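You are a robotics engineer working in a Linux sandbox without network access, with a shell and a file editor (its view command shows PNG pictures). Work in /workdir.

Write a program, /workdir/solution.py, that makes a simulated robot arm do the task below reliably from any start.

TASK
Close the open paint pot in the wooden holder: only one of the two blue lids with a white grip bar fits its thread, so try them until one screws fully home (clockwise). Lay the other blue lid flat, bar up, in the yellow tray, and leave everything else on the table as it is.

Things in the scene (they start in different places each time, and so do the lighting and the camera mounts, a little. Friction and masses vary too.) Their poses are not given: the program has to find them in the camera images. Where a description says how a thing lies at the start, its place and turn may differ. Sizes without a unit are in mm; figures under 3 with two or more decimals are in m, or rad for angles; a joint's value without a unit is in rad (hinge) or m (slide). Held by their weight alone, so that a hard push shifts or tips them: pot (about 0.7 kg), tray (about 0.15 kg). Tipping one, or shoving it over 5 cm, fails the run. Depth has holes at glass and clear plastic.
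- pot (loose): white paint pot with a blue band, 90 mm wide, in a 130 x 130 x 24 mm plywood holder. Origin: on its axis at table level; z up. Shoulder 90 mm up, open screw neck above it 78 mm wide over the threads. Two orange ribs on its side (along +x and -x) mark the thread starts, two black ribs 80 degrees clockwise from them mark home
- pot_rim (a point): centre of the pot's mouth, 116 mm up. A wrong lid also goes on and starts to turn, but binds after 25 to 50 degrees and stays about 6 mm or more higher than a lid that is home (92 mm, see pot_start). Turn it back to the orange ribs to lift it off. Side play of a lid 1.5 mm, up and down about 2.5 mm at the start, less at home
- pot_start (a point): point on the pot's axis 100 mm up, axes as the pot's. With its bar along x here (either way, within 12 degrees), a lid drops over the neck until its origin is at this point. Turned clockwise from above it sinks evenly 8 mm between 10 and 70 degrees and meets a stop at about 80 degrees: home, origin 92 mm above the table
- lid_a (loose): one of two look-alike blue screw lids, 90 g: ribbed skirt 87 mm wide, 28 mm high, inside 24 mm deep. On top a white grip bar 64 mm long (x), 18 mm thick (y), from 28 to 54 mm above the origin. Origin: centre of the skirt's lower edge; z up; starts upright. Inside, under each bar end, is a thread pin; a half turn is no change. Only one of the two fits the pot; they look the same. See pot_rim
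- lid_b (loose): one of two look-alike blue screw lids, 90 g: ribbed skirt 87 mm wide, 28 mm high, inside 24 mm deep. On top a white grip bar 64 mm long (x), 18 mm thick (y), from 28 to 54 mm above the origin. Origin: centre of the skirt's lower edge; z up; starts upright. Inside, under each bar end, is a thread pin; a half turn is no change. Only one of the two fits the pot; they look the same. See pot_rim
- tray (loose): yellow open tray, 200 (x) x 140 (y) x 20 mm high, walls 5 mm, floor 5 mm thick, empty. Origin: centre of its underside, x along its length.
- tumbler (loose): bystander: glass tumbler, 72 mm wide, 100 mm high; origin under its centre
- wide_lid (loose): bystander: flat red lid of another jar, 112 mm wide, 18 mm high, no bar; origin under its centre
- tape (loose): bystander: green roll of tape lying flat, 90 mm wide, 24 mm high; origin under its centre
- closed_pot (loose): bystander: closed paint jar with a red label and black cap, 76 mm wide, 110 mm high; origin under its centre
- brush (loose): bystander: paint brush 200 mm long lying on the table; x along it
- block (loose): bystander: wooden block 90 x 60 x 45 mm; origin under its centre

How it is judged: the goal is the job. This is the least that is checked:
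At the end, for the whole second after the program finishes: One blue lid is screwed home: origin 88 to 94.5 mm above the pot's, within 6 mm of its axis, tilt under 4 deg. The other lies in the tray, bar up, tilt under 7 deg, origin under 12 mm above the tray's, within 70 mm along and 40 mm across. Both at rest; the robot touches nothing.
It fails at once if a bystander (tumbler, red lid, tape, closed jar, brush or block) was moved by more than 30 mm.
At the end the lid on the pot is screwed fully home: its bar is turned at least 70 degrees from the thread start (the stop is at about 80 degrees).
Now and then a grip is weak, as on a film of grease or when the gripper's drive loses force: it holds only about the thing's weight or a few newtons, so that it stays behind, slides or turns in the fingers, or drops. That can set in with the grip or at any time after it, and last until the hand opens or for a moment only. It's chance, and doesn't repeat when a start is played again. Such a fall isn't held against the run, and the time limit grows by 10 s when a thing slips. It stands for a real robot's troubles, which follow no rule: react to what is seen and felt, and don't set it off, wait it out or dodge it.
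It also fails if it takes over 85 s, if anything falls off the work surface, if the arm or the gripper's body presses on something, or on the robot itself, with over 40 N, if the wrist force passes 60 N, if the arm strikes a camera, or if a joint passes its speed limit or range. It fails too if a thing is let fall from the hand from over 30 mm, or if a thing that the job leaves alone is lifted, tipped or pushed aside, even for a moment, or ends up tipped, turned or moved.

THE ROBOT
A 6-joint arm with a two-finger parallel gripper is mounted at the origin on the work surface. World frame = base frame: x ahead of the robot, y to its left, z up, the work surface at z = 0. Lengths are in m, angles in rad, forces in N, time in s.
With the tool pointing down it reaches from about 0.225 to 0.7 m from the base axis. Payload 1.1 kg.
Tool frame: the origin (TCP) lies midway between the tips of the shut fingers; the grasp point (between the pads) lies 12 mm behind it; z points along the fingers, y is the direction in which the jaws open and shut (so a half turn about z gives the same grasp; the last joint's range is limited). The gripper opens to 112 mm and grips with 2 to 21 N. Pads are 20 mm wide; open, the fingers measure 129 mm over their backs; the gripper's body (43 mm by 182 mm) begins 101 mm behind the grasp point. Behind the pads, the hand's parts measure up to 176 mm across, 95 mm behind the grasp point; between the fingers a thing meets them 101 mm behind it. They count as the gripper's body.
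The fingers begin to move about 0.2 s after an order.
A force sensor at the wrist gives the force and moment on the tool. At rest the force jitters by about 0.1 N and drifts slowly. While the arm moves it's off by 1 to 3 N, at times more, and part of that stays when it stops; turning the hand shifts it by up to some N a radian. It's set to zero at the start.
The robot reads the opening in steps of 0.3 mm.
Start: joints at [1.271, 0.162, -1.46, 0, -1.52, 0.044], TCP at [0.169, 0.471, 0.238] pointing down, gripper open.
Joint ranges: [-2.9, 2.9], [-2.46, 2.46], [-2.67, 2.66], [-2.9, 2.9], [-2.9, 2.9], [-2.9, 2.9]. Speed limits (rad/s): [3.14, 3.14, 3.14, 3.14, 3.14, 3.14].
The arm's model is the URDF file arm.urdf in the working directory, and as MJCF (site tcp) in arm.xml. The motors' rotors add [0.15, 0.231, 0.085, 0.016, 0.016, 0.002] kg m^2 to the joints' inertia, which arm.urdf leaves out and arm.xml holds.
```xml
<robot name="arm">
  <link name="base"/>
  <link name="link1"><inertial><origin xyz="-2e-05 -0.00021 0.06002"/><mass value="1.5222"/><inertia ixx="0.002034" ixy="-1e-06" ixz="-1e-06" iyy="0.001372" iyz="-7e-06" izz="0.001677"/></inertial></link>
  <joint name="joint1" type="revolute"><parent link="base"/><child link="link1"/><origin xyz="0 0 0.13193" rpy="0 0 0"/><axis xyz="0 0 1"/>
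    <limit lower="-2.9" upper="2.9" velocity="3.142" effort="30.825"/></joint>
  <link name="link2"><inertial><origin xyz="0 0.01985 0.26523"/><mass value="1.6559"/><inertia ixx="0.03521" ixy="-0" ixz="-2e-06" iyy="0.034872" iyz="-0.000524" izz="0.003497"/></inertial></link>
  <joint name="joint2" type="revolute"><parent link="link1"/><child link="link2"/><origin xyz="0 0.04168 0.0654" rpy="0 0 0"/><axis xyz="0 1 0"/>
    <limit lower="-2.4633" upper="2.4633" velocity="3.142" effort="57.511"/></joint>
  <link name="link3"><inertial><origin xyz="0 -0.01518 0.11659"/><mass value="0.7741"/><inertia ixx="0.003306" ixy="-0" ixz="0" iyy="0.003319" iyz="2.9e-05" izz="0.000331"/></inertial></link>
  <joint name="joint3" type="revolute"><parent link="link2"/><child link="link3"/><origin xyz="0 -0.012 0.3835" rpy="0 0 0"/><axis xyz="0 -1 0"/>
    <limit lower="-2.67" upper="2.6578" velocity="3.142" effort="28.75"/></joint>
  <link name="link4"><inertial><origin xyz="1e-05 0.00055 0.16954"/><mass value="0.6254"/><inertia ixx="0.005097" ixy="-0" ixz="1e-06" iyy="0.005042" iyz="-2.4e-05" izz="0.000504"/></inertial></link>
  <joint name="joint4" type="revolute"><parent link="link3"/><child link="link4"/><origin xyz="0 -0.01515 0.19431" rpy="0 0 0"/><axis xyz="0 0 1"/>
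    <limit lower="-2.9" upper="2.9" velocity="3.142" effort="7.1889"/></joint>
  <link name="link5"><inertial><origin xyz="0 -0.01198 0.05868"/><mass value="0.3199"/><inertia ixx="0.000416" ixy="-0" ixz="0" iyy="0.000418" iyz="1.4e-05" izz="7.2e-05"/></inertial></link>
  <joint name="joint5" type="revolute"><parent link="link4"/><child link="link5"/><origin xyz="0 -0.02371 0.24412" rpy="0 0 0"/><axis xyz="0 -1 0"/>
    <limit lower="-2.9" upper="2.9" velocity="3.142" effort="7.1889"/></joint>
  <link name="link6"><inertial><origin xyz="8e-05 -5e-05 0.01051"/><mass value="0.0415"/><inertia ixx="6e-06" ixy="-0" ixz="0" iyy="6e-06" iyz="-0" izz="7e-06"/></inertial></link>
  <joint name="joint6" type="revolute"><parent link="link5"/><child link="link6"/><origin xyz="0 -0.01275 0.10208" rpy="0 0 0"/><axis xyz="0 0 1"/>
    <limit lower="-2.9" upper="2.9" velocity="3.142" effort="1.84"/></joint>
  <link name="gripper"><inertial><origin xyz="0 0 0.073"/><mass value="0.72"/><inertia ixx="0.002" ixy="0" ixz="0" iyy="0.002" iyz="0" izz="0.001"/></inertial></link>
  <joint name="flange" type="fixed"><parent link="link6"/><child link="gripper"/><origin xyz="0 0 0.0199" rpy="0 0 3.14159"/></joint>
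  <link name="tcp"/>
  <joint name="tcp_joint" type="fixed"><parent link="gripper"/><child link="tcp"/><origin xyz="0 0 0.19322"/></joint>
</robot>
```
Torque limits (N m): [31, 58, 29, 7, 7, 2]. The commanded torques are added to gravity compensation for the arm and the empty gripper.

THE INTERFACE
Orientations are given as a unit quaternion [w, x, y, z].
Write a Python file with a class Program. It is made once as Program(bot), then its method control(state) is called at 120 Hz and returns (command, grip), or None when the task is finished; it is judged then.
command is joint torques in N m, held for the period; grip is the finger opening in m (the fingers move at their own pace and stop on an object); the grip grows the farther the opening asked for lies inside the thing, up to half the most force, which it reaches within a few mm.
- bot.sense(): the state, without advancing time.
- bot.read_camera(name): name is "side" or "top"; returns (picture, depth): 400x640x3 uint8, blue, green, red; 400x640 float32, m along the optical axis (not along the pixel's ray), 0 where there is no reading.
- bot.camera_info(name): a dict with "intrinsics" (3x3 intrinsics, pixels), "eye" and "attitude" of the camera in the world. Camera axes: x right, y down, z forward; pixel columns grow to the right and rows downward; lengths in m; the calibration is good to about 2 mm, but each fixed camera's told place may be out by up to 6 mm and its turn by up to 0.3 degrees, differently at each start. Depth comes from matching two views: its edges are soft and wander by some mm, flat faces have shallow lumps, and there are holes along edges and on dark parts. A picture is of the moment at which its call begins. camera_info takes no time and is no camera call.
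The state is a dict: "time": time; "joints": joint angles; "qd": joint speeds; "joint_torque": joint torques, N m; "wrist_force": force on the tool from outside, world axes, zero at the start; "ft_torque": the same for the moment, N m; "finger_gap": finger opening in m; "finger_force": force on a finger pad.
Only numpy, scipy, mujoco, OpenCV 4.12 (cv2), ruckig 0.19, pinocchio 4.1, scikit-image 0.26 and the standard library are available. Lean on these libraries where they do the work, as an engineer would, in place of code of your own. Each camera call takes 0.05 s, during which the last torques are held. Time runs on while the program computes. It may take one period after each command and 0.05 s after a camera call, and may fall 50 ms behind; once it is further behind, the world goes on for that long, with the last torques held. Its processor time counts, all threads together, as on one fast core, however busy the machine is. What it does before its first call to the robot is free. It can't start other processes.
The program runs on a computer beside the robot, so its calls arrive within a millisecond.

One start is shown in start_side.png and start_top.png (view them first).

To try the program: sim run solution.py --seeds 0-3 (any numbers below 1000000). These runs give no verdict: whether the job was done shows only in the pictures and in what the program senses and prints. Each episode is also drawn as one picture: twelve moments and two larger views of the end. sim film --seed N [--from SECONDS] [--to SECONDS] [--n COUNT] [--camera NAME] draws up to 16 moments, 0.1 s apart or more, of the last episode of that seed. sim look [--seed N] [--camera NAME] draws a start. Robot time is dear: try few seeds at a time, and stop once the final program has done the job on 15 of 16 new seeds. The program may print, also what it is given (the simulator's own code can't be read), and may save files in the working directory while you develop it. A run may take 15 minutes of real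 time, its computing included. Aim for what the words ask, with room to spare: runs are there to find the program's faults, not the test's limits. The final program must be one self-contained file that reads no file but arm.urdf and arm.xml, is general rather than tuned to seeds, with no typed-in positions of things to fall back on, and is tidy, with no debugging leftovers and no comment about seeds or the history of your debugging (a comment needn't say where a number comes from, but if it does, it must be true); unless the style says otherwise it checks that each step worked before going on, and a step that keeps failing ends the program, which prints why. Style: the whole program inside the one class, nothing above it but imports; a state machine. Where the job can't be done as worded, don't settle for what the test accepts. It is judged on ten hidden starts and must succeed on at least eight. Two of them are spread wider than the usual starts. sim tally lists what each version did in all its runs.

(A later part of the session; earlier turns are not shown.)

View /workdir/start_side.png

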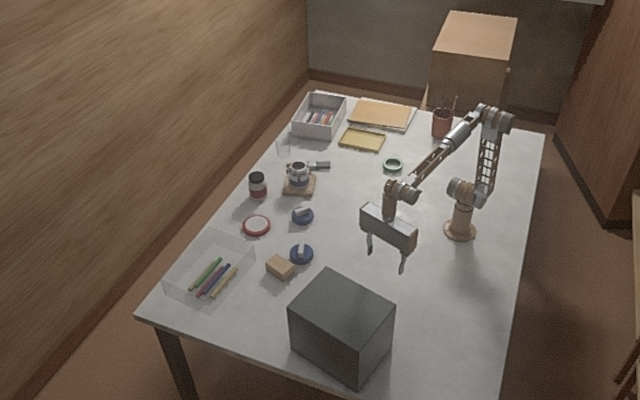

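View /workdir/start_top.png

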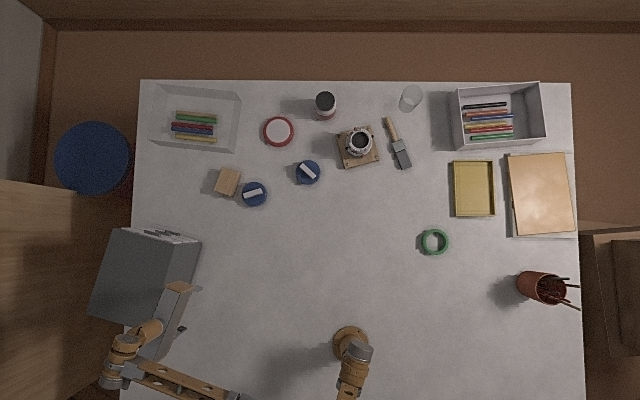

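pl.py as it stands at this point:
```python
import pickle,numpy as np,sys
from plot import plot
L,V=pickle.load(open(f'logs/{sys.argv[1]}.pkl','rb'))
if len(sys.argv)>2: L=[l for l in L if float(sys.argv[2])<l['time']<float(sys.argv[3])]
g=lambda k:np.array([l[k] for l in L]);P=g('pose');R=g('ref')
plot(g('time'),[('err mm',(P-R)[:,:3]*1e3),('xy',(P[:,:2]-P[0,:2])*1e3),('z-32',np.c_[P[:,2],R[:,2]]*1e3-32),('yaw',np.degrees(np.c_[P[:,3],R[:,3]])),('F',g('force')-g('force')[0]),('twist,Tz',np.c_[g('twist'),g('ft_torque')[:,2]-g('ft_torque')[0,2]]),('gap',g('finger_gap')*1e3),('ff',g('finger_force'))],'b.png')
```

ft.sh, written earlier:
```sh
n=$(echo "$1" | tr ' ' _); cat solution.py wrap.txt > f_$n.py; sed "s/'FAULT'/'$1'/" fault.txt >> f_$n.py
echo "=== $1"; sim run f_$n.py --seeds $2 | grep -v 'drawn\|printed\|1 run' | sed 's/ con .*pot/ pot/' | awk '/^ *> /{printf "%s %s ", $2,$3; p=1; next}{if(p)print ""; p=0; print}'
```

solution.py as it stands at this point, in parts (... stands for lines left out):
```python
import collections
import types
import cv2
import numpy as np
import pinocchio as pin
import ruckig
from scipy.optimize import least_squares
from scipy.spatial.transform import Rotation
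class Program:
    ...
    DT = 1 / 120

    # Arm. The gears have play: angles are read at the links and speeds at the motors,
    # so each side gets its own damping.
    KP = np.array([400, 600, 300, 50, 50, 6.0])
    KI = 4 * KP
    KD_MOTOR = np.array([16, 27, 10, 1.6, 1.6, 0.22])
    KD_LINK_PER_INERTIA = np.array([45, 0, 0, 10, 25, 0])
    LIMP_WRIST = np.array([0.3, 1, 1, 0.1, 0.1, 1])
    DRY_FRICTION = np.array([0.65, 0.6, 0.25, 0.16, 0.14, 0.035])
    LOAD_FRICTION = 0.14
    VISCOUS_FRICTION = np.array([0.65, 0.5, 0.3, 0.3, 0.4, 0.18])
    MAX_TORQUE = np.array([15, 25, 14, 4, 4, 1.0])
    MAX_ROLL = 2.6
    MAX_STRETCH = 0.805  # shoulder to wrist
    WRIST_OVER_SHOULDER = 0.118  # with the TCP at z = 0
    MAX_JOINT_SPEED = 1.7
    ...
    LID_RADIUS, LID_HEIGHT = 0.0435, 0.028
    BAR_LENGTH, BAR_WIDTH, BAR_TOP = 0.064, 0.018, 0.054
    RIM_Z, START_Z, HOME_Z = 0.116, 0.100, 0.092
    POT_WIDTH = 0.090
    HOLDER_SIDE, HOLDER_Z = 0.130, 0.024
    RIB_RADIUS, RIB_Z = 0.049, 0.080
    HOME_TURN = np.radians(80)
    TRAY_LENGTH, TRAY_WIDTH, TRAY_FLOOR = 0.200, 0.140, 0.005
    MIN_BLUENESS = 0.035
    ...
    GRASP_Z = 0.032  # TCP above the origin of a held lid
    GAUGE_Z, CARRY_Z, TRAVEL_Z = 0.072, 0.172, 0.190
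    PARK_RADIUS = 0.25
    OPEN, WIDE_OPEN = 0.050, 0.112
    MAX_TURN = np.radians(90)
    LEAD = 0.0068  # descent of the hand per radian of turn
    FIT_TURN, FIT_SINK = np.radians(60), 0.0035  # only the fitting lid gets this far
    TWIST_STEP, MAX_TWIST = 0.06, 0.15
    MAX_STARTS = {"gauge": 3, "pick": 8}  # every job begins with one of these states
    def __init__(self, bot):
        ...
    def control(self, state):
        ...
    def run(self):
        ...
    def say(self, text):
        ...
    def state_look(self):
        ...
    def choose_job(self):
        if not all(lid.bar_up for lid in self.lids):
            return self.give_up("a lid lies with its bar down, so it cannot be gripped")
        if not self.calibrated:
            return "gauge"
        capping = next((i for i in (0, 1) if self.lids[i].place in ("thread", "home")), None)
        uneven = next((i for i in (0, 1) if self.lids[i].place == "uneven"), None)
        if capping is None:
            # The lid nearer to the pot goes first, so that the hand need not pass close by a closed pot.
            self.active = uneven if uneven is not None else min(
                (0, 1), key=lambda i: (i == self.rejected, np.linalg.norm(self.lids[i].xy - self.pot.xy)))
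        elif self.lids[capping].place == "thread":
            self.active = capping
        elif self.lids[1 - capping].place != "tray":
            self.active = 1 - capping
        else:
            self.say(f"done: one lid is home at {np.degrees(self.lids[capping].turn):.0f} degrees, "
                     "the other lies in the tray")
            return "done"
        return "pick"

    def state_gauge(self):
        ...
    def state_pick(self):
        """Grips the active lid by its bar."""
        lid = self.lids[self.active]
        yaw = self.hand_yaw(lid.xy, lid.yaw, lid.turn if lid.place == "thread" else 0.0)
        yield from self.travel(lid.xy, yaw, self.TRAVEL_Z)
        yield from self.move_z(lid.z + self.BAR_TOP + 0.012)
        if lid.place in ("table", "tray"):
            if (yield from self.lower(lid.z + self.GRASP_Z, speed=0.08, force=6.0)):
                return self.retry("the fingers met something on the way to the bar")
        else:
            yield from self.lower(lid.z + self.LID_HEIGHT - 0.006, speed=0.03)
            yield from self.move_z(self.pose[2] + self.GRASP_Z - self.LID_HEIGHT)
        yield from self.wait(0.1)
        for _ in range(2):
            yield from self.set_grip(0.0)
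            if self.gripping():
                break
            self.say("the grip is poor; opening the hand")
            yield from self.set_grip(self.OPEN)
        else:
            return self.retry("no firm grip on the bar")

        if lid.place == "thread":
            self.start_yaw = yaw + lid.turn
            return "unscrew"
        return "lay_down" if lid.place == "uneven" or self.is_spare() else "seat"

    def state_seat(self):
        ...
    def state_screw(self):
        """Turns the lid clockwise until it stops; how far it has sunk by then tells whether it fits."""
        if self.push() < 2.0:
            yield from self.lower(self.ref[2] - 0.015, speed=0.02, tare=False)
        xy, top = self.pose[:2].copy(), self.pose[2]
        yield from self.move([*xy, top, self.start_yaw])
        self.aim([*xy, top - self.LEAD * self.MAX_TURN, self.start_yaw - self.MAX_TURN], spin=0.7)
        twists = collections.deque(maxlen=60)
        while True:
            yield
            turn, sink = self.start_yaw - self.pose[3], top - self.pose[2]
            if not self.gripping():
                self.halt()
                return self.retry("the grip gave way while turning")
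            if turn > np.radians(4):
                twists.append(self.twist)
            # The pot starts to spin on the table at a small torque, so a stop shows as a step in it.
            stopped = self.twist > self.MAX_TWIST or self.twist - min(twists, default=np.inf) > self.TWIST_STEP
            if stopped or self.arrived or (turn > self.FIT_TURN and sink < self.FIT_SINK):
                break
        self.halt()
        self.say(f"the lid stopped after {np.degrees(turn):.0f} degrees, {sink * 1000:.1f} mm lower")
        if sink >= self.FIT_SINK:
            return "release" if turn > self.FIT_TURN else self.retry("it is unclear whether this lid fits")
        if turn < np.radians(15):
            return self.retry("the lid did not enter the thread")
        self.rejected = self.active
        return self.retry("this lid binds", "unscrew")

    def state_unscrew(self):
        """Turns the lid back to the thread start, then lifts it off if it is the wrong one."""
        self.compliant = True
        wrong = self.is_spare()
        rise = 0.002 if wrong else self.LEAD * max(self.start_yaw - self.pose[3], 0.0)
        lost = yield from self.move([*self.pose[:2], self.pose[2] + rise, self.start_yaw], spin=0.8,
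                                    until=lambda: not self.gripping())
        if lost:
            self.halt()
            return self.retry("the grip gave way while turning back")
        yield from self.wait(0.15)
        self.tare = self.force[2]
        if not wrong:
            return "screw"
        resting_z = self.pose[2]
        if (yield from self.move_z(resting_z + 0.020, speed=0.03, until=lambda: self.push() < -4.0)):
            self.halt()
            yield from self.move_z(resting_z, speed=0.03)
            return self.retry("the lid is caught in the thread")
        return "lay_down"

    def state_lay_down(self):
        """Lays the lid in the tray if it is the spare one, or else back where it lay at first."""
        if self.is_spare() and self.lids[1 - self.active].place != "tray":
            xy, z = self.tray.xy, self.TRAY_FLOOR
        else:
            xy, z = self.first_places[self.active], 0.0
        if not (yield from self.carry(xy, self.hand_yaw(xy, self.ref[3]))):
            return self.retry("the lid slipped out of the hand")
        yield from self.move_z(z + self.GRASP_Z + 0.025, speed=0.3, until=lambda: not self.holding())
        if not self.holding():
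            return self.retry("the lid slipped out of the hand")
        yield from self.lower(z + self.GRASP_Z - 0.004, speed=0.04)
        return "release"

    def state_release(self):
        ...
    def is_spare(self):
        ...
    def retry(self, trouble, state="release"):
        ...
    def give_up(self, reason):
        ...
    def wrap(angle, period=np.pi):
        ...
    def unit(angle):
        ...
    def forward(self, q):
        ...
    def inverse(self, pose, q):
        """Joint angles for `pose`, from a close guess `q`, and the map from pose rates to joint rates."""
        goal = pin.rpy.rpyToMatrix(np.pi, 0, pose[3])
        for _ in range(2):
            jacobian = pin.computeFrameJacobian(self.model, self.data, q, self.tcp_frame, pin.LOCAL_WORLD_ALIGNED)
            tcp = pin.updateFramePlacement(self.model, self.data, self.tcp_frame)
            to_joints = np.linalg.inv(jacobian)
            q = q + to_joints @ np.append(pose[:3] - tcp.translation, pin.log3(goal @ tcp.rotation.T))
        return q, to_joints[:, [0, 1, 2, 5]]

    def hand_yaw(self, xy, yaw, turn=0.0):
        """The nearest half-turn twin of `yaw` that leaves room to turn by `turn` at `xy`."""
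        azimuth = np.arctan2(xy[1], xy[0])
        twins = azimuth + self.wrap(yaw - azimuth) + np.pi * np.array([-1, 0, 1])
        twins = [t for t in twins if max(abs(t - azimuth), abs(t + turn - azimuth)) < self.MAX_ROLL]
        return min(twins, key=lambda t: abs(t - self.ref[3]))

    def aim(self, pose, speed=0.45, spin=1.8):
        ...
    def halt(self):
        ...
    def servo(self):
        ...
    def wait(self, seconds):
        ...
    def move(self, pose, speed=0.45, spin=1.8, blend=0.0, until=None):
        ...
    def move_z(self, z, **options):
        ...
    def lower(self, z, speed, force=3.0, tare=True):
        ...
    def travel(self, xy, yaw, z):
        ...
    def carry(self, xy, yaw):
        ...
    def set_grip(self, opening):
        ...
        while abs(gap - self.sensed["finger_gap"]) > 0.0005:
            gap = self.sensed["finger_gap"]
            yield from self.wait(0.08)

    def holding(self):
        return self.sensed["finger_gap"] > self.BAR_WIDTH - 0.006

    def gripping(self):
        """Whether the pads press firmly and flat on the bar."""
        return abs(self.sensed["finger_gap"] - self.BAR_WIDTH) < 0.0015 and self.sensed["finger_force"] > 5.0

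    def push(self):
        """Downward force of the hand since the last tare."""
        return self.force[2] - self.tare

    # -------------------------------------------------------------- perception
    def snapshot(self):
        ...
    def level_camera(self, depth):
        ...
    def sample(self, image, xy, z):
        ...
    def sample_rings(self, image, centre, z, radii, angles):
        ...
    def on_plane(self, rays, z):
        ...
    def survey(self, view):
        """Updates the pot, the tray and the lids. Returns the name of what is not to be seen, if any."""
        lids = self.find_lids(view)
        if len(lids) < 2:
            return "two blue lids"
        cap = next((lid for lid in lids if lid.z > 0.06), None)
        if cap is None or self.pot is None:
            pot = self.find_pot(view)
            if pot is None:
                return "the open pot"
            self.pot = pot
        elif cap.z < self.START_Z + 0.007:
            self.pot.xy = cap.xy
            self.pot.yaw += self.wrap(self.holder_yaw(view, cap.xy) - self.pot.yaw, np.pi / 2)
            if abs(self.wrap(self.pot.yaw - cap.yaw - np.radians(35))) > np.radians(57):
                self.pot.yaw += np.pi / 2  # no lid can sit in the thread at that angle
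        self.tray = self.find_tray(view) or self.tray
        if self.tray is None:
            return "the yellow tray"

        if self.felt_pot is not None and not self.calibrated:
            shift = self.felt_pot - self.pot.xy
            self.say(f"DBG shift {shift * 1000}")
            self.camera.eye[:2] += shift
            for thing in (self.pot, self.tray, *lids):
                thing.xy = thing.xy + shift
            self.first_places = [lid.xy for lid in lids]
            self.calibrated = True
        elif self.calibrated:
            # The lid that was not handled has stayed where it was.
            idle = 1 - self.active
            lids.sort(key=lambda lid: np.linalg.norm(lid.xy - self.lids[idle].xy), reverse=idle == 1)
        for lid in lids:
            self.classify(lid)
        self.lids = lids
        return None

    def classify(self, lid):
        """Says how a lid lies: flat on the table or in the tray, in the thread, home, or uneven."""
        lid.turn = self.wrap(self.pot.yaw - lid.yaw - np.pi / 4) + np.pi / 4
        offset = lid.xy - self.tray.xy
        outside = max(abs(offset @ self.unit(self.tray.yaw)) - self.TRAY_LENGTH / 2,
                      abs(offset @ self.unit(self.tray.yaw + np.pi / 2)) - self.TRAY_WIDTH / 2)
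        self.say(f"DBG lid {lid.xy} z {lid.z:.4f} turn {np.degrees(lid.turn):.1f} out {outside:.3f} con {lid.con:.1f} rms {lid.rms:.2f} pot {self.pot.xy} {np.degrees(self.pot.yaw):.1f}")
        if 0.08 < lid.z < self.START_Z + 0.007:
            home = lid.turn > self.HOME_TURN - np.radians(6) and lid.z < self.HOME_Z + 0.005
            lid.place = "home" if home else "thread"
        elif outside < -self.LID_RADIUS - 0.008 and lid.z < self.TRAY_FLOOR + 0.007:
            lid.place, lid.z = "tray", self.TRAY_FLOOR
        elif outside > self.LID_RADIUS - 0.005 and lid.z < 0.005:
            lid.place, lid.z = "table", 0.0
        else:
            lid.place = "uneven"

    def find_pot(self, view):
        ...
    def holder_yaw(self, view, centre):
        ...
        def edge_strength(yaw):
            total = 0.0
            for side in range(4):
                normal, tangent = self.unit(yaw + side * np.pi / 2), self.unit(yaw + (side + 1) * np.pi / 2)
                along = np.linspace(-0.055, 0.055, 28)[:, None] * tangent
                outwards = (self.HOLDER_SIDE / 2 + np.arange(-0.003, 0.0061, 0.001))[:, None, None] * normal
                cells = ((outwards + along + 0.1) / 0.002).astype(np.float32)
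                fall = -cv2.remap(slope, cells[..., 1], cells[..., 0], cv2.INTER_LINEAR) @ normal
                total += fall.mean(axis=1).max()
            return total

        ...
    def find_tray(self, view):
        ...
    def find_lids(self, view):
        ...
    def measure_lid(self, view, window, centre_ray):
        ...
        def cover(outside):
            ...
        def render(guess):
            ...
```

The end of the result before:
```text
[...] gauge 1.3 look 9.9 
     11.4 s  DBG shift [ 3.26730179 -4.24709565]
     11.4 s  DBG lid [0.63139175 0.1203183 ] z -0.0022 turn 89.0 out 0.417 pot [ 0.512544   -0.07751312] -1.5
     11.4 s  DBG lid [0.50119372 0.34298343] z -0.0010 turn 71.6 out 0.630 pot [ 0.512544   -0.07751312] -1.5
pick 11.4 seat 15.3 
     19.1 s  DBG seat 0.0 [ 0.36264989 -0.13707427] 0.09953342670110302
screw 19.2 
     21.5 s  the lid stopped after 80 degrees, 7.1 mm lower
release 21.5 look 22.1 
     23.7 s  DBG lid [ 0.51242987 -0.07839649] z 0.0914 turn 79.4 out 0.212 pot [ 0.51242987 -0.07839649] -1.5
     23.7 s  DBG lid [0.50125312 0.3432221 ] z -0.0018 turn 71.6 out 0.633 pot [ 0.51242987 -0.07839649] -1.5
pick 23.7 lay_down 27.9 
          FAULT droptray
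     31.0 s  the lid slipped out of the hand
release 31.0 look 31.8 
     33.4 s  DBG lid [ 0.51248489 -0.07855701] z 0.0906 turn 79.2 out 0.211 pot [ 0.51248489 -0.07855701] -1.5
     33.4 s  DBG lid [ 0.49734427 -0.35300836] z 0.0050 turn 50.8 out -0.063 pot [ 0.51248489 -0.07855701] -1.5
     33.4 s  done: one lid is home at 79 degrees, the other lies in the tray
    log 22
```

```bash
cd /workdir; python3 - <<'E'
import pickle,numpy as np,cv2
rows=[]
for k in (23,24):
    L,V=pickle.load(open(f'logs/{k}.pkl','rb'))
    out=[];z=V[2]['z'].astype('f4');m=cv2.blur((np.nan_to_num(z)>.09).astype('f4'),(25,25));m[:60]=0;m[170:]=0;m[:,:130]=0;m[:,280:]=0;v,u=np.unravel_index(m.argmax(),m.shape);w=np.s_[v-30:v+30,u-30:u+30]
    for x in (V[2],V[3]):
        out+= [cv2.resize(np.clip(x['pic'][w].astype('f4')*170,0,255).astype('u1'),None,fx=7,fy=7),cv2.resize(cv2.applyColorMap(np.clip((np.nan_to_num(x['z'][w].astype('f4'))-.09)/.08*255,0,255).astype('u1'),cv2.COLORMAP_TURBO),None,fx=7,fy=7,interpolation=0)]
    rows.append(np.hstack(out))
cv2.imwrite('a.png',np.vstack(rows))
E
python3 pl.py 23 21 27
```

View /workdir/a.png

View /workdir/b.png

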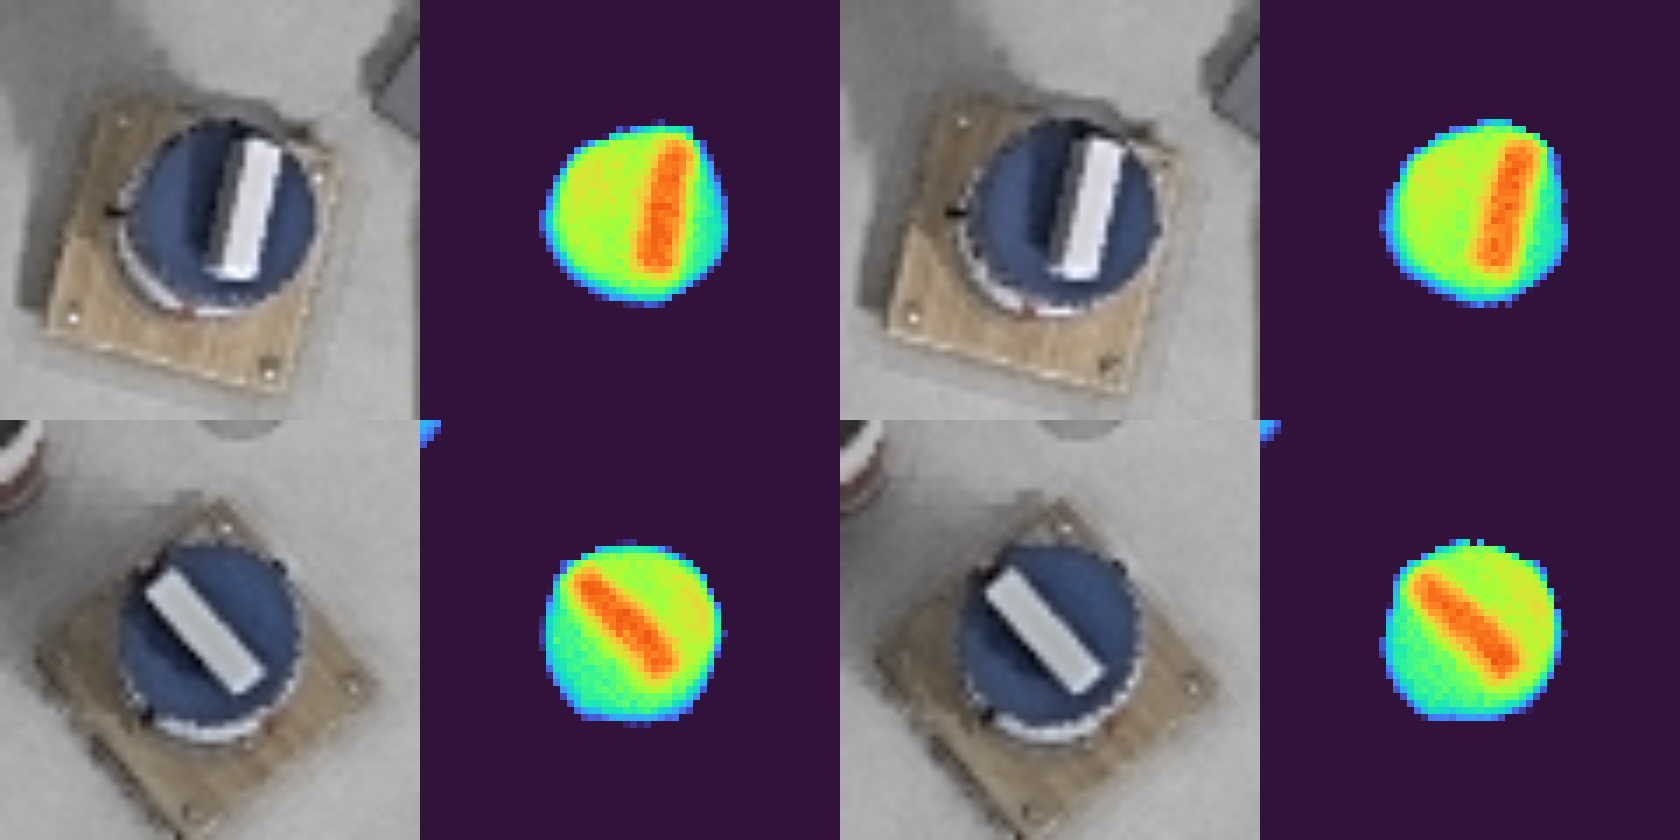

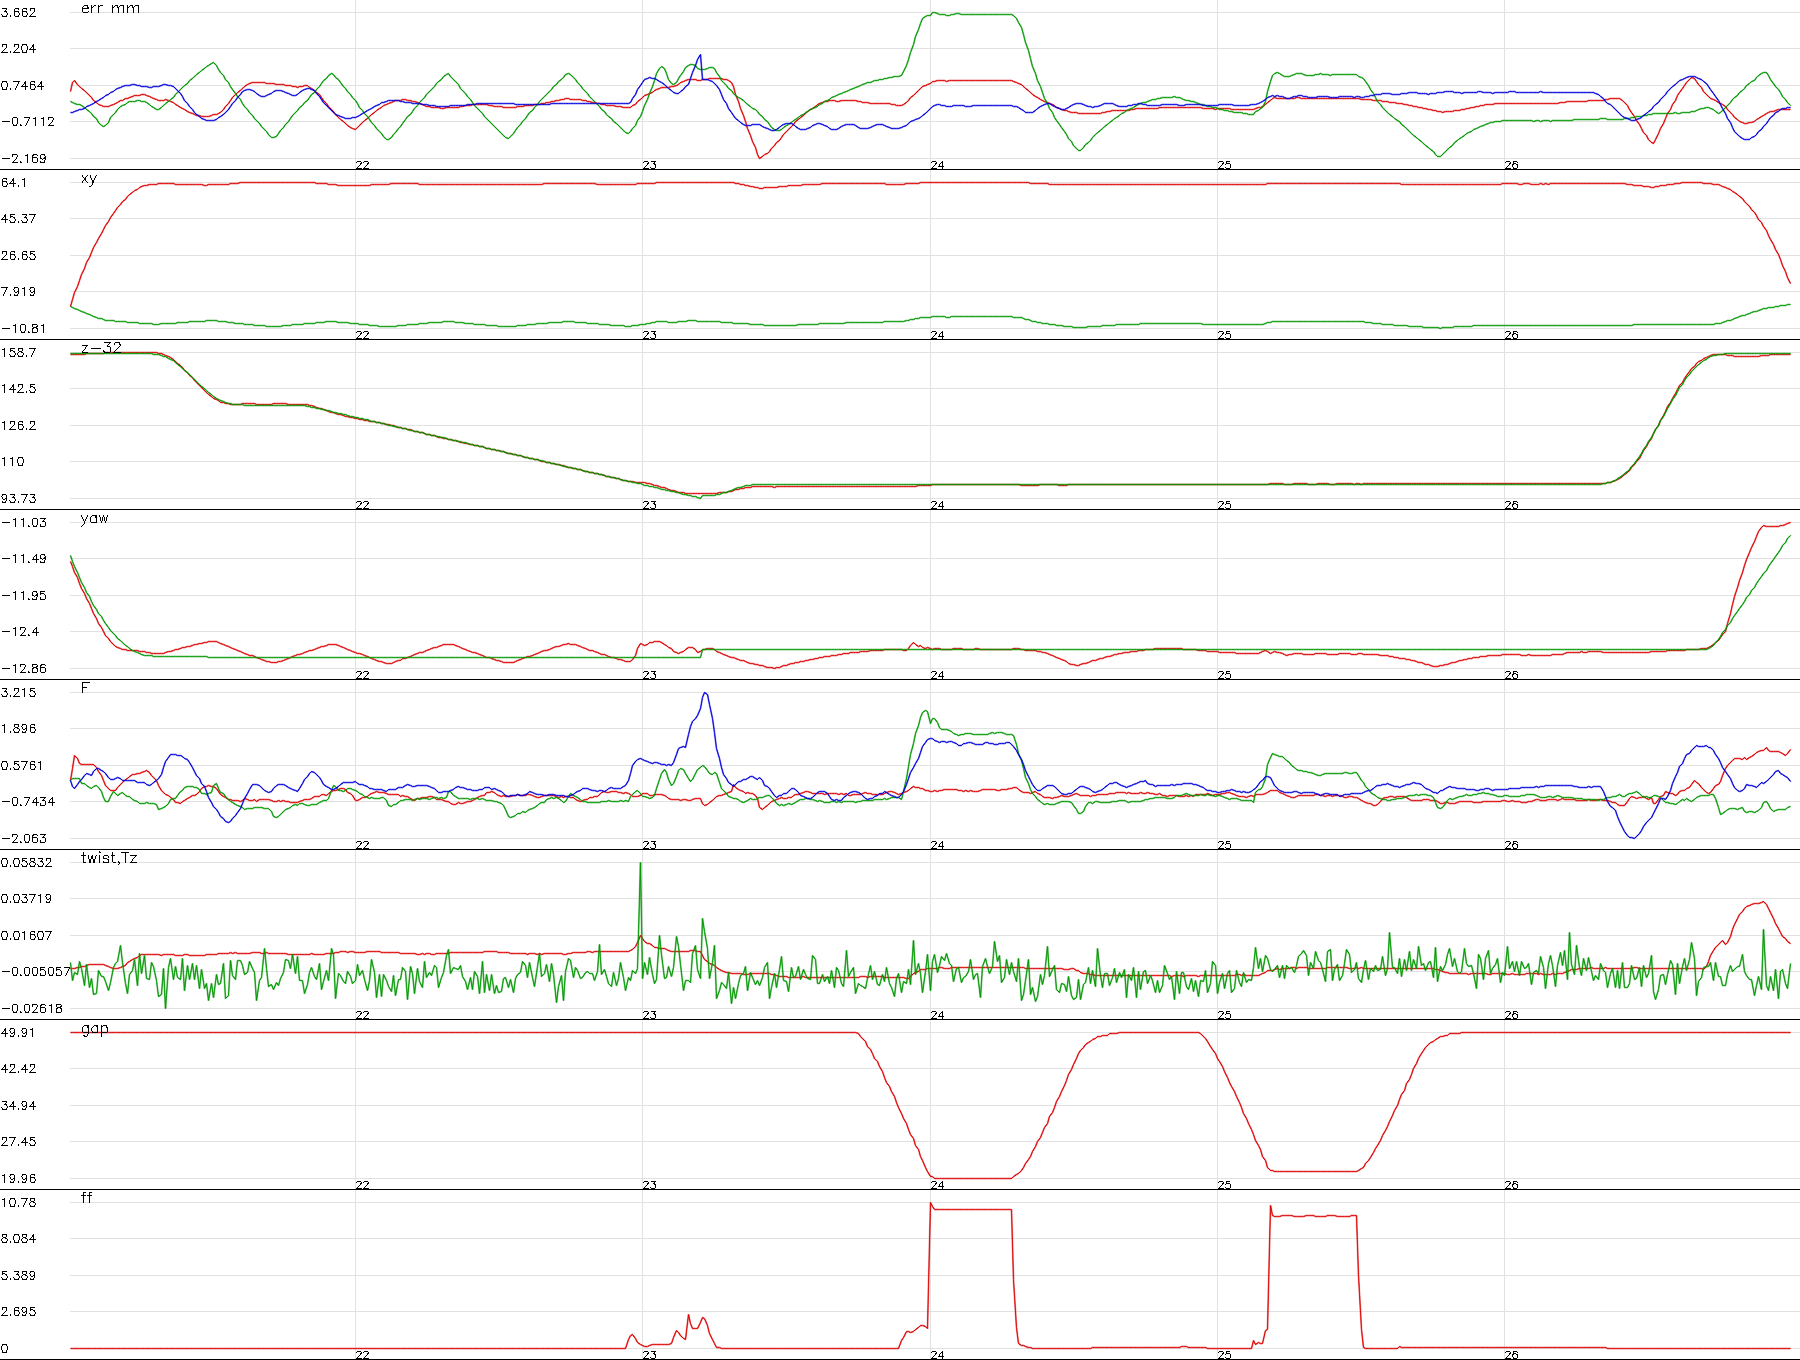

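```bash
cd /workdir; cat > edit5.py <<'E'
s=open('solution.py').read()
def rep(a,b):
    global s
    assert s.count(a)==1,(a,s.count(a)); s=s.replace(a,b)
rep("np.array([45, 0, 0, 10","np.array([55, 0, 0, 10")
rep('''self.lids[i].place in ("thread", "home")), None)''','''self.lids[i].place in ("neck", "thread", "home")), None)''')
rep('''elif self.lids[capping].place == "thread":''','''elif self.lids[capping].place != "home":''')
rep('''        yaw = self.hand_yaw(lid.xy, lid.yaw, lid.turn if lid.place == "thread" else 0.0)
''','''        on_pot = lid.place in ("neck", "thread")
        yaw = self.hand_yaw(lid.xy, lid.yaw, lid.turn if on_pot else 0.0, lid.turn - self.MAX_TURN if on_pot else 0.0)
''')
rep('''    def hand_yaw(self, xy, yaw, turn=0.0):
        """The nearest half-turn twin of `yaw` that leaves room to turn by `turn` at `xy`."""''','''    def hand_yaw(self, xy, yaw, *turns):
        """The nearest half-turn twin of `yaw` that leaves the last joint room for `turns` at `xy`."""''')
rep('''max(abs(t - azimuth), abs(t + turn - azimuth)) < self.MAX_ROLL]''','''max(abs(t + turn - azimuth) for turn in (0, *turns)) < self.MAX_ROLL]''')
rep('''        yaw = self.hand_yaw(lid.xy, lid.yaw, lid.turn if on_pot else 0.0, lid.turn - self.MAX_TURN if on_pot else 0.0)
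''','''        yaw = self.hand_yaw(lid.xy, lid.yaw, *((lid.turn, lid.turn - self.MAX_TURN) if on_pot else ()))
''')
rep('''        for _ in range(2):
            yield from self.set_grip(0.0)
            if self.gripping():
                break
            self.say("the grip is poor; opening the hand")
            yield from self.set_grip(self.OPEN)
        else:
            return self.retry("no firm grip on the bar")

        if lid.place == "thread":
''','''        yield from self.set_grip(0.0)
        if not (yield from self.secure_grip(askew=lid.place in ("neck", "uneven"))):
            return self.retry("no firm grip on the bar")

        if on_pot:
''')
rep('''        if self.push() < 2.0:
''','''        if not (yield from self.secure_grip()):
            return self.retry("no firm grip on the bar", "lay_down")
        if self.push() < 2.0:
''')
rep('''            if stopped or self.arrived or (turn > self.FIT_TURN and sink < self.FIT_SINK):
''','''            if turn > self.FIT_TURN:
                stopped = sink < self.FIT_SINK or (stopped and turn > self.HOME_TURN - np.radians(4))
            if stopped or self.arrived:
''')
a=s.index('    def state_unscrew'); b=s.index('    def state_lay_down')
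s=s[:a]+'''    def state_unscrew(self):
        """Turns the lid back to the thread start, to take it off or to screw it on afresh."""
        self.compliant = True
        take_off = self.is_spare() or self.lids[self.active].place == "neck"
        rise = 0.002 if take_off else self.LEAD * max(self.start_yaw - self.pose[3], 0.0)
        if (yield from self.move([*self.pose[:2], self.pose[2] + rise, self.start_yaw], spin=0.8,
                                 until=lambda: not self.gripping(askew=True))):
            self.halt()
            return self.retry("the grip gave way while turning back")
        yield from self.wait(0.15)
        self.tare = self.force[2]
        return "lift_off" if take_off else "screw"

    def state_lift_off(self):
        """Lifts the lid clear of the neck, with too little force to lift the pot."""
        resting_z = self.pose[2]
        if (yield from self.move_z(resting_z + 0.020, speed=0.03, until=lambda: self.push() < -4.0)):
            self.halt()
            yield from self.move_z(resting_z, speed=0.03)
            return self.retry("the lid is caught in the thread")
        return "lay_down"

'''+s[b:]
rep('''            return self.retry("no firm grip on the bar", "lay_down")''','''            return self.retry("no firm grip on the bar")''')
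rep('''    def gripping(self):
        """Whether the pads press firmly and flat on the bar."""
        return abs(self.sensed["finger_gap"] - self.BAR_WIDTH) < 0.0015 and self.sensed["finger_force"] > 5.0
''','''    def gripping(self, askew=False):
        """Whether the pads press firmly on the bar: flat on it, unless it may be `askew`."""
        slack = 0.010 if askew else 0.0015
        return self.holding() and self.sensed["finger_gap"] < self.BAR_WIDTH + slack and self.sensed["finger_force"] > 5.0

    def secure_grip(self, askew=False):
        """Grips a resting lid once more if the grip on it is poor. True if it is then firm."""
        if not self.gripping(askew):
            self.say("the grip is poor; gripping again")
            yield from self.set_grip(self.OPEN)
            yield from self.set_grip(0.0)
        return self.gripping(askew)
''')
rep('''        elif cap.z < self.START_Z + 0.007:
            self.pot.xy = cap.xy
            self.pot.yaw += self.wrap(self.holder_yaw(view, cap.xy) - self.pot.yaw, np.pi / 2)
            if abs(self.wrap(self.pot.yaw - cap.yaw - np.radians(35))) > np.radians(57):
                self.pot.yaw += np.pi / 2  # no lid can sit in the thread at that angle
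''','''        else:
            self.pot.yaw += self.wrap(self.holder_yaw(view, self.pot.xy) - self.pot.yaw, np.pi / 2)
''')
a=s.index('        """Says how a lid lies'); b=s.index('        offset = lid.xy - self.tray.xy')
s=s[:a]+'''        """Says how a lid lies: flat on the "table" or in the "tray", loose on the pot's "neck",
        part way down its "thread", "home", or "uneven" anywhere else."""
        lid.turn = self.wrap(self.pot.yaw - lid.yaw - np.pi / 4) + np.pi / 4
'''+s[b:]
rep('''        if 0.08 < lid.z < self.START_Z + 0.007:
            home = lid.turn > self.HOME_TURN - np.radians(6) and lid.z < self.HOME_Z + 0.005
            lid.place = "home" if home else "thread"
''','''        if self.HOME_Z - 0.01 < lid.z < self.START_Z + 0.007 and np.linalg.norm(lid.xy - self.pot.xy) < 0.03:
            if lid.turn > self.HOME_TURN - np.radians(6) and lid.z < self.HOME_Z + 0.004:
                lid.place = "home"
            else:
                lid.place = "thread" if np.radians(15) < lid.turn < self.MAX_TURN else "neck"
''')
rep("np.arange(-0.003, 0.0061, 0.001)","np.arange(-0.006, 0.0081, 0.001)")
open('solution.py','w').write(s)
E
python3 edit5.py; sed -i "s/'unscrew', 'lay_down'/'unscrew', 'lift_off', 'lay_down'/; s/or s.once('dropover'/or s.once('dropedge', s._state == 'seat' and d < .115) or s.once('dropover'/; s/or s.once('droptray'/or s.once('dropwall', s._state == 'lay_down' and np.linalg.norm(s.pose[:2] - s.tray.xy) < .21) or s.once('droptray'/" fault.txt
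for a in "droppot 12" "dropover 14" "dropedge 13" "dropwall 17"; do sh ft.sh $a > "o_${a% *}.txt" & done; wait; cat o_droppot.txt o_dropover.txt o_dropedge.txt o_dropwall.txt
```

```text
=== droppot
seed 12: ran (53.89 s, 1.02 s of it while the program computed)
  peaks (forces smoothed over 0.04 s; joint_speed as a share of its limit): {'wrist_N': 3.86, 'joint_speed': 0.6}
look 0.0 
      1.3 s  DBG lid [0.50148655 0.39146588] z -0.0013 turn 26.7 out 0.576 pot [ 0.58153236 -0.06012283] 165.5
      1.3 s  DBG lid [0.39252914 0.17446039] z -0.0018 turn 13.9 out 0.359 pot [ 0.58153236 -0.06012283] 165.5
gauge 1.3 look 10.0 
     11.7 s  DBG shift [ 5.33785666 -2.168371  ]
     11.7 s  DBG lid [0.50673752 0.38931959] z -0.0008 turn 26.5 out 0.576 pot [ 0.58596783 -0.0619552 ] 165.5
     11.7 s  DBG lid [0.39780986 0.17224053] z -0.0017 turn 14.0 out 0.359 pot [ 0.58596783 -0.0619552 ] 165.5
pick 11.7 seat 15.0 
          FAULT droppot
     17.7 s  DBG seat 0.0 [0.10383054 0.10470449] 0.12222569918547438
     17.7 s  the lid is not where it should be in the hand
release 17.7 look 18.5 
     20.0 s  DBG lid [0.50678291 0.38941   ] z -0.0010 turn 26.5 out 0.579 pot [ 0.58596783 -0.0619552 ] 165.5
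     20.0 s  DBG lid [ 0.58357875 -0.07203576] z 0.1014 turn -1.7 out 0.118 pot [ 0.58596783 -0.0619552 ] 165.5
pick 20.0 unscrew 24.2 lift_off 24.6 lay_down 25.3 release 28.1 look 28.7 
     30.2 s  DBG lid [0.50658348 0.38891776] z -0.0003 turn 26.9 out 0.579 pot [ 0.58596211 -0.06231371] 166.5
     30.2 s  DBG lid [0.39913737 0.17171458] z -0.0015 turn 1.3 out 0.362 pot [ 0.58596211 -0.06231371] 166.5
pick 30.2 seat 33.4 
     36.7 s  DBG seat 0.0 [ 0.35254548 -0.21828968] 0.09957725292704347
screw 36.8 
     39.1 s  the lid stopped after 81 degrees, 7.0 mm lower
release 39.1 look 39.8 
     41.5 s  DBG lid [0.5068004 0.3894696] z -0.0013 turn 26.5 out 0.579 pot [ 0.58596211 -0.06231371] 165.5
     41.5 s  DBG lid [ 0.58752018 -0.06180945] z 0.0910 turn 80.0 out 0.128 pot [ 0.58596211 -0.06231371] 165.5
pick 41.5 lay_down 45.5 release 49.8 look 50.5 
     52.2 s  DBG lid [ 0.50900928 -0.25877054] z 0.0046 turn 26.1 out -0.069 pot [ 0.58596211 -0.06231371] 165.0
     52.2 s  DBG lid [ 0.58727284 -0.06181222] z 0.0918 turn 79.5 out 0.128 pot [ 0.58596211 -0.06231371] 165.0
     52.2 s  done: one lid is home at 79 degrees, the other lies in the tray
    log 28
=== dropover
seed 14: ran (54.8 s, 1.1 s of it while the program computed)
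  peaks (forces smoothed over 0.04 s; joint_speed as a share of its limit): {'wrist_N': 3.34, 'joint_speed': 0.59}
look 0.0 
      1.3 s  DBG lid [0.54468304 0.34411558] z -0.0009 turn 34.6 out 0.454 pot [0.64532331 0.03392042] 40.5
      1.3 s  DBG lid [0.46940987 0.20398804] z -0.0030 turn 75.2 out 0.314 pot [0.64532331 0.03392042] 40.5
gauge 1.3 look 10.3 
     12.2 s  DBG shift [ 2.6796396  -6.73412679]
     12.2 s  DBG lid [0.54743704 0.33748746] z -0.0014 turn 34.1 out 0.454 pot [0.6476555 0.0285592] 40.0
     12.2 s  DBG lid [0.47209034 0.19729205] z -0.0032 turn 74.9 out 0.314 pot [0.6476555 0.0285592] 40.0
pick 12.2 seat 15.7 
          FAULT dropover
     18.6 s  DBG seat 0.0 [ 0.48209154 -0.19446463] 0.12219243298533164
     18.6 s  the lid is not where it should be in the hand
release 18.6 look 19.4 
     21.2 s  DBG lid [0.54745239 0.33750602] z -0.0011 turn 34.1 out 0.453 pot [0.6476555 0.0285592] 40.0
     21.2 s  DBG lid [0.64550684 0.03443913] z 0.0979 turn 0.6 out 0.149 pot [0.6476555 0.0285592] 40.0
pick 21.2 unscrew 25.6 lift_off 25.9 lay_down 26.6 release 29.2 look 29.8 
     31.5 s  DBG lid [0.54737442 0.33741385] z -0.0010 turn 34.1 out 0.452 pot [0.64766097 0.0285712 ] 40.0
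     31.5 s  DBG lid [0.47202218 0.1957596 ] z -0.0032 turn -0.7 out 0.311 pot [0.64766097 0.0285712 ] 40.0
pick 31.5 seat 34.8 
     38.0 s  DBG seat 0.0 [0.06826532 0.10847778] 0.09972462583341521
screw 38.1 
     40.4 s  the lid stopped after 81 degrees, 7.0 mm lower
release 40.4 look 41.0 
     42.9 s  DBG lid [0.54746401 0.33754868] z -0.0014 turn 34.0 out 0.453 pot [0.64766097 0.0285712 ] 40.0
     42.9 s  DBG lid [0.64893045 0.02745979] z 0.0930 turn 79.6 out 0.142 pot [0.64766097 0.0285712 ] 40.0
pick 42.9 lay_down 46.6 release 50.6 look 51.3 
     53.1 s  DBG lid [ 0.57716996 -0.18586083] z 0.0046 turn 33.7 out -0.069 pot [0.64766097 0.0285712 ] 40.0
     53.1 s  DBG lid [0.64917913 0.02744876] z 0.0921 turn 79.6 out 0.142 pot [0.64766097 0.0285712 ] 40.0
     53.1 s  done: one lid is home at 80 degrees, the other lies in the tray
    log 27
=== dropedge
seed 13: ran (21.07 s, 0.57 s of it while the program computed)
  peaks (forces smoothed over 0.04 s; joint_speed as a share of its limit): {'wrist_N': 4.77, 'joint_speed': 0.57}
look 0.0 
      1.3 s  DBG lid [0.55002478 0.31859695] z -0.0020 turn 1.5 out 0.494 pot [0.50273346 0.03798405] 172.0
      1.3 s  DBG lid [0.50620532 0.18987798] z -0.0021 turn -9.4 out 0.365 pot [0.50273346 0.03798405] 172.0
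gauge 1.3 look 9.9 
     11.3 s  DBG shift [-0.35719125 -2.59711195]
     11.3 s  DBG lid [0.54964628 0.31593469] z -0.0019 turn 1.6 out 0.494 pot [0.50242883 0.03532378] 172.0
     11.3 s  DBG lid [0.50582398 0.18721992] z -0.0020 turn -9.4 out 0.365 pot [0.50242883 0.03532378] 172.0
pick 11.3 seat 14.7 
          FAULT dropedge
     17.3 s  DBG seat 0.0 [ 0.5239997  -2.61240838] 0.11639381425395548
     17.3 s  the lid is not where it should be in the hand
release 17.3 look 18.1 
     19.4 s  DBG lid [0.54969417 0.3160466 ] z -0.0023 turn -0.9 out 0.496 pot [0.50242883 0.03532378] 169.5
     19.4 s  DBG lid [0.50078075 0.0541506 ] z 0.1075 turn -9.9 out 0.234 pot [0.50242883 0.03532378] 169.5
     19.4 s  giving up: a lid lies with its bar down, so it cannot be gripped
    log 25
=== dropwall
seed 17: ran (37.74 s, 0.77 s of it while the program computed)
  peaks (forces smoothed over 0.04 s; joint_speed as a share of its limit): {'wrist_N': 3.04, 'joint_speed': 0.59}
look 0.0 
      1.3 s  DBG lid [0.62822513 0.12455639] z -0.0028 turn 90.6 out 0.417 pot [ 0.51067384 -0.07494946] 0.0
      1.3 s  DBG lid [0.49789338 0.34722372] z -0.0009 turn 73.1 out 0.630 pot [ 0.51067384 -0.07494946] 0.0
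gauge 1.3 look 10.1 
     11.6 s  DBG shift [ 3.28573246 -4.21965439]
     11.6 s  DBG lid [0.63144407 0.12036666] z -0.0026 turn 89.0 out 0.417 pot [ 0.51275257 -0.07771879] -1.5
     11.6 s  DBG lid [0.50124025 0.34307666] z -0.0015 turn 71.5 out 0.630 pot [ 0.51275257 -0.07771879] -1.5
pick 11.6 seat 15.6 
     19.5 s  DBG seat 0.0 [ 1.13182099 -0.19886603] 0.09566263086713214
screw 19.7 
     21.9 s  the lid stopped after 79 degrees, 7.2 mm lower
release 21.9 look 22.6 
     24.2 s  DBG lid [ 0.51083162 -0.07769902] z 0.0911 turn 77.2 out 0.212 pot [ 0.51275257 -0.07771879] -1.5
     24.2 s  DBG lid [0.5012741  0.34321843] z -0.0019 turn 71.6 out 0.633 pot [ 0.51275257 -0.07771879] -1.5
pick 24.2 lay_down 28.4 
          FAULT dropwall
     31.4 s  the lid slipped out of the hand
release 31.4 look 32.2 
     36.2 s  giving up: cannot find two blue lids
    log 26
```

```bash
cd /workdir; python3 - <<'E'
import pickle,numpy as np,cv2
rows=[]
for k in (25,26):
    L,V=pickle.load(open(f'logs/{k}.pkl','rb'))
    x=V[-1];w=np.s_[50:190,130:330]
    rows.append(np.hstack([cv2.resize(np.clip(x['pic'][w].astype('f4')*170,0,255).astype('u1'),None,fx=5,fy=5),cv2.resize(cv2.applyColorMap(np.clip((np.nan_to_num(x['z'][w].astype('f4')))/.17*255,0,255).astype('u1'),cv2.COLORMAP_TURBO),None,fx=5,fy=5,interpolation=0)]))
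cv2.imwrite('a.png',np.vstack(rows))
E
```

View /workdir/a.png

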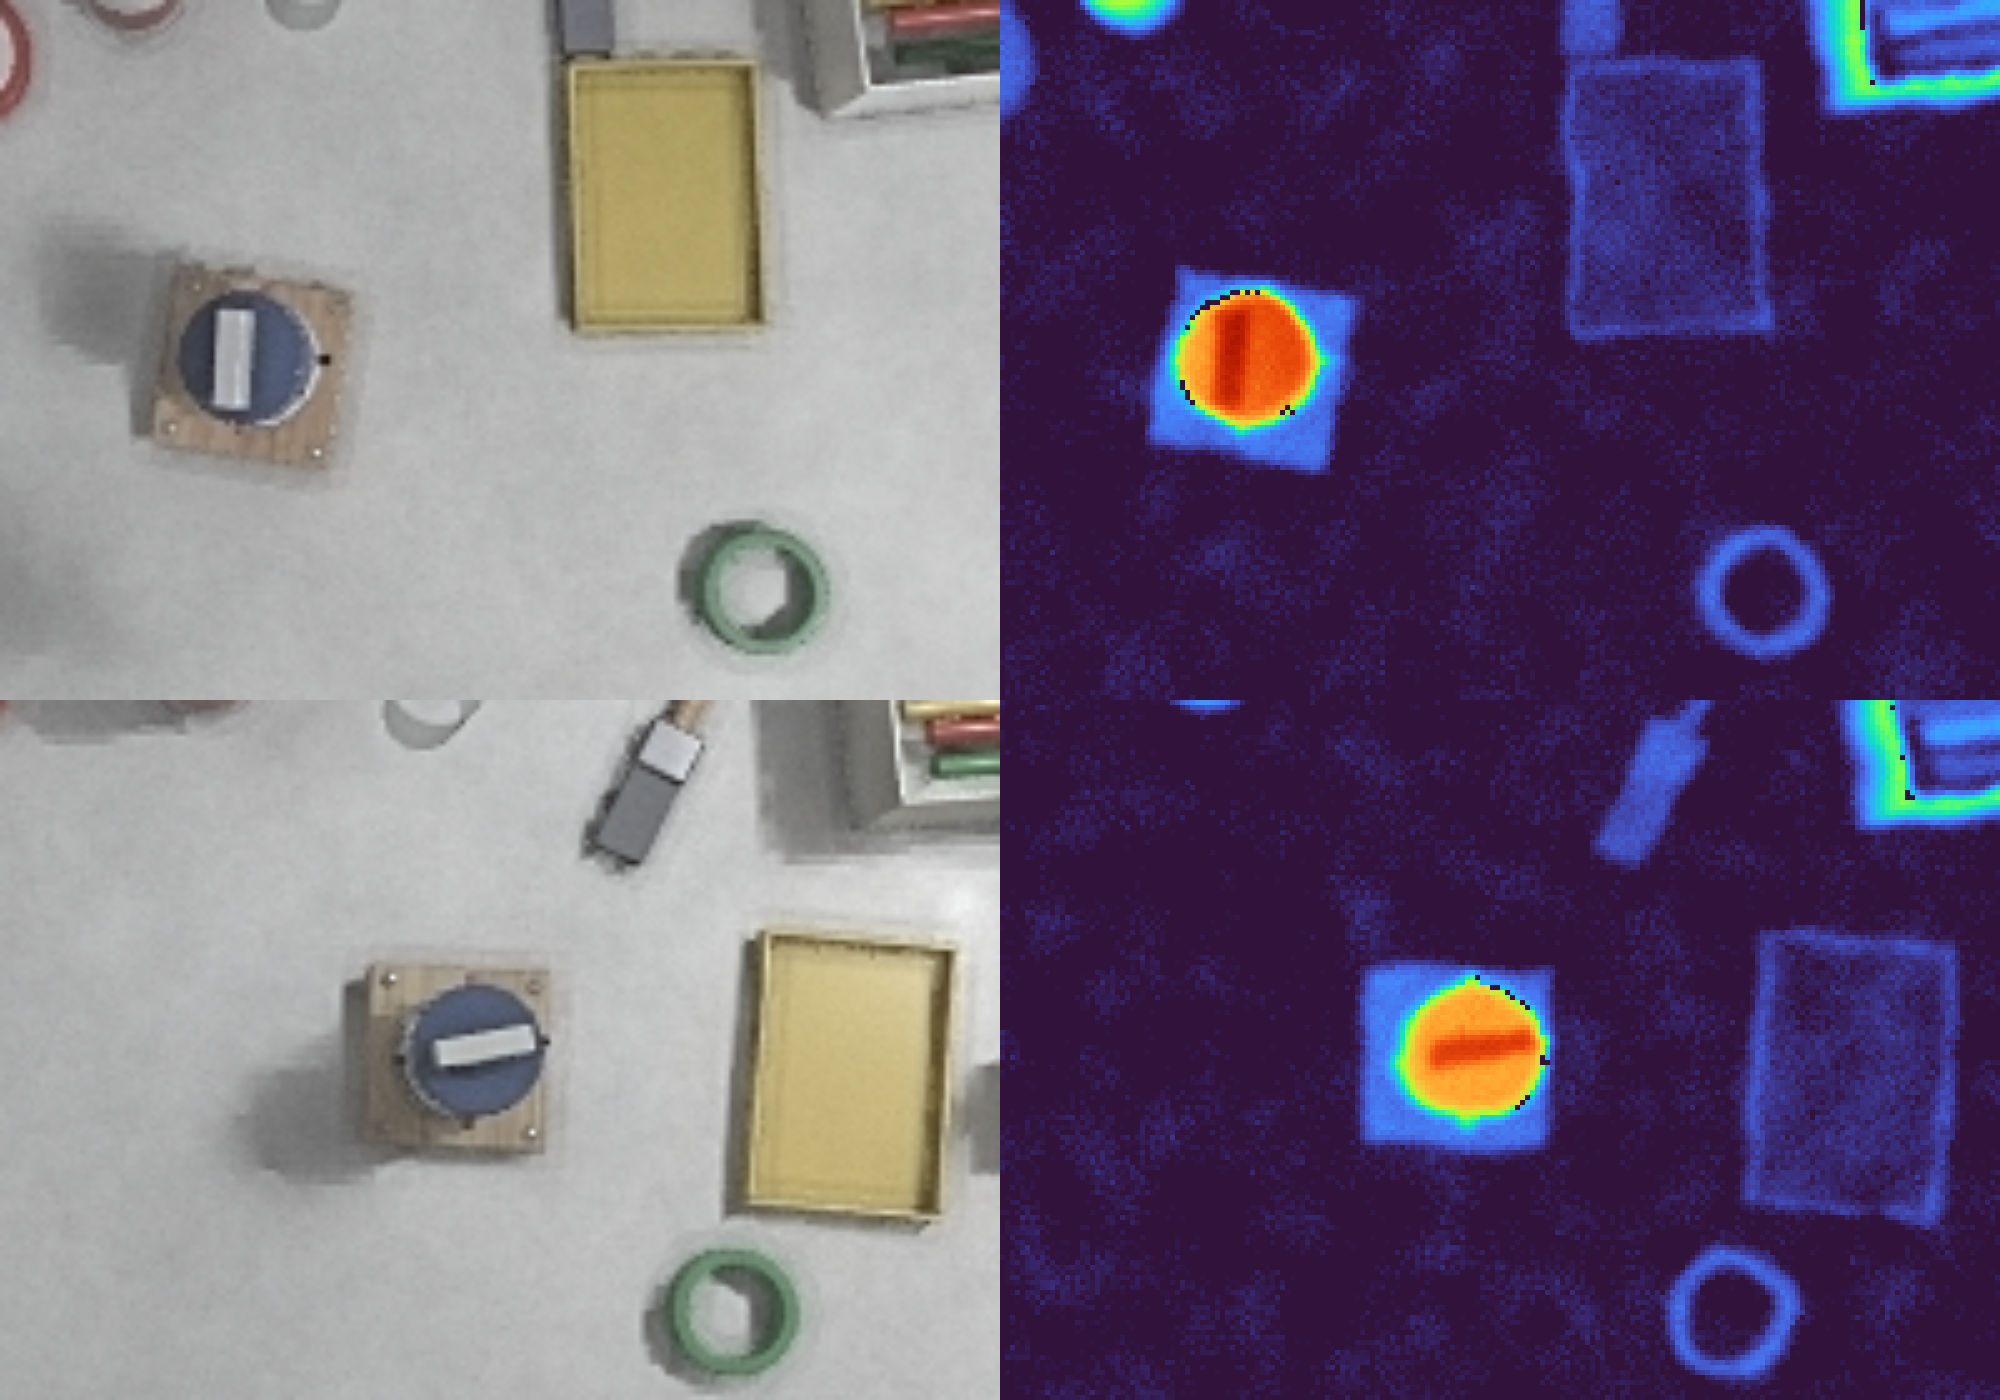

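```bash
cd /workdir; sim film --seed 17 --from 30.9 --to 32.6 --n 12 --camera top; ls -t pics | head -1 | xargs -I{} cp pics/{} a.png
```

View /workdir/a.png

```text
picture: /workdir/pics/part_2_17.png
```

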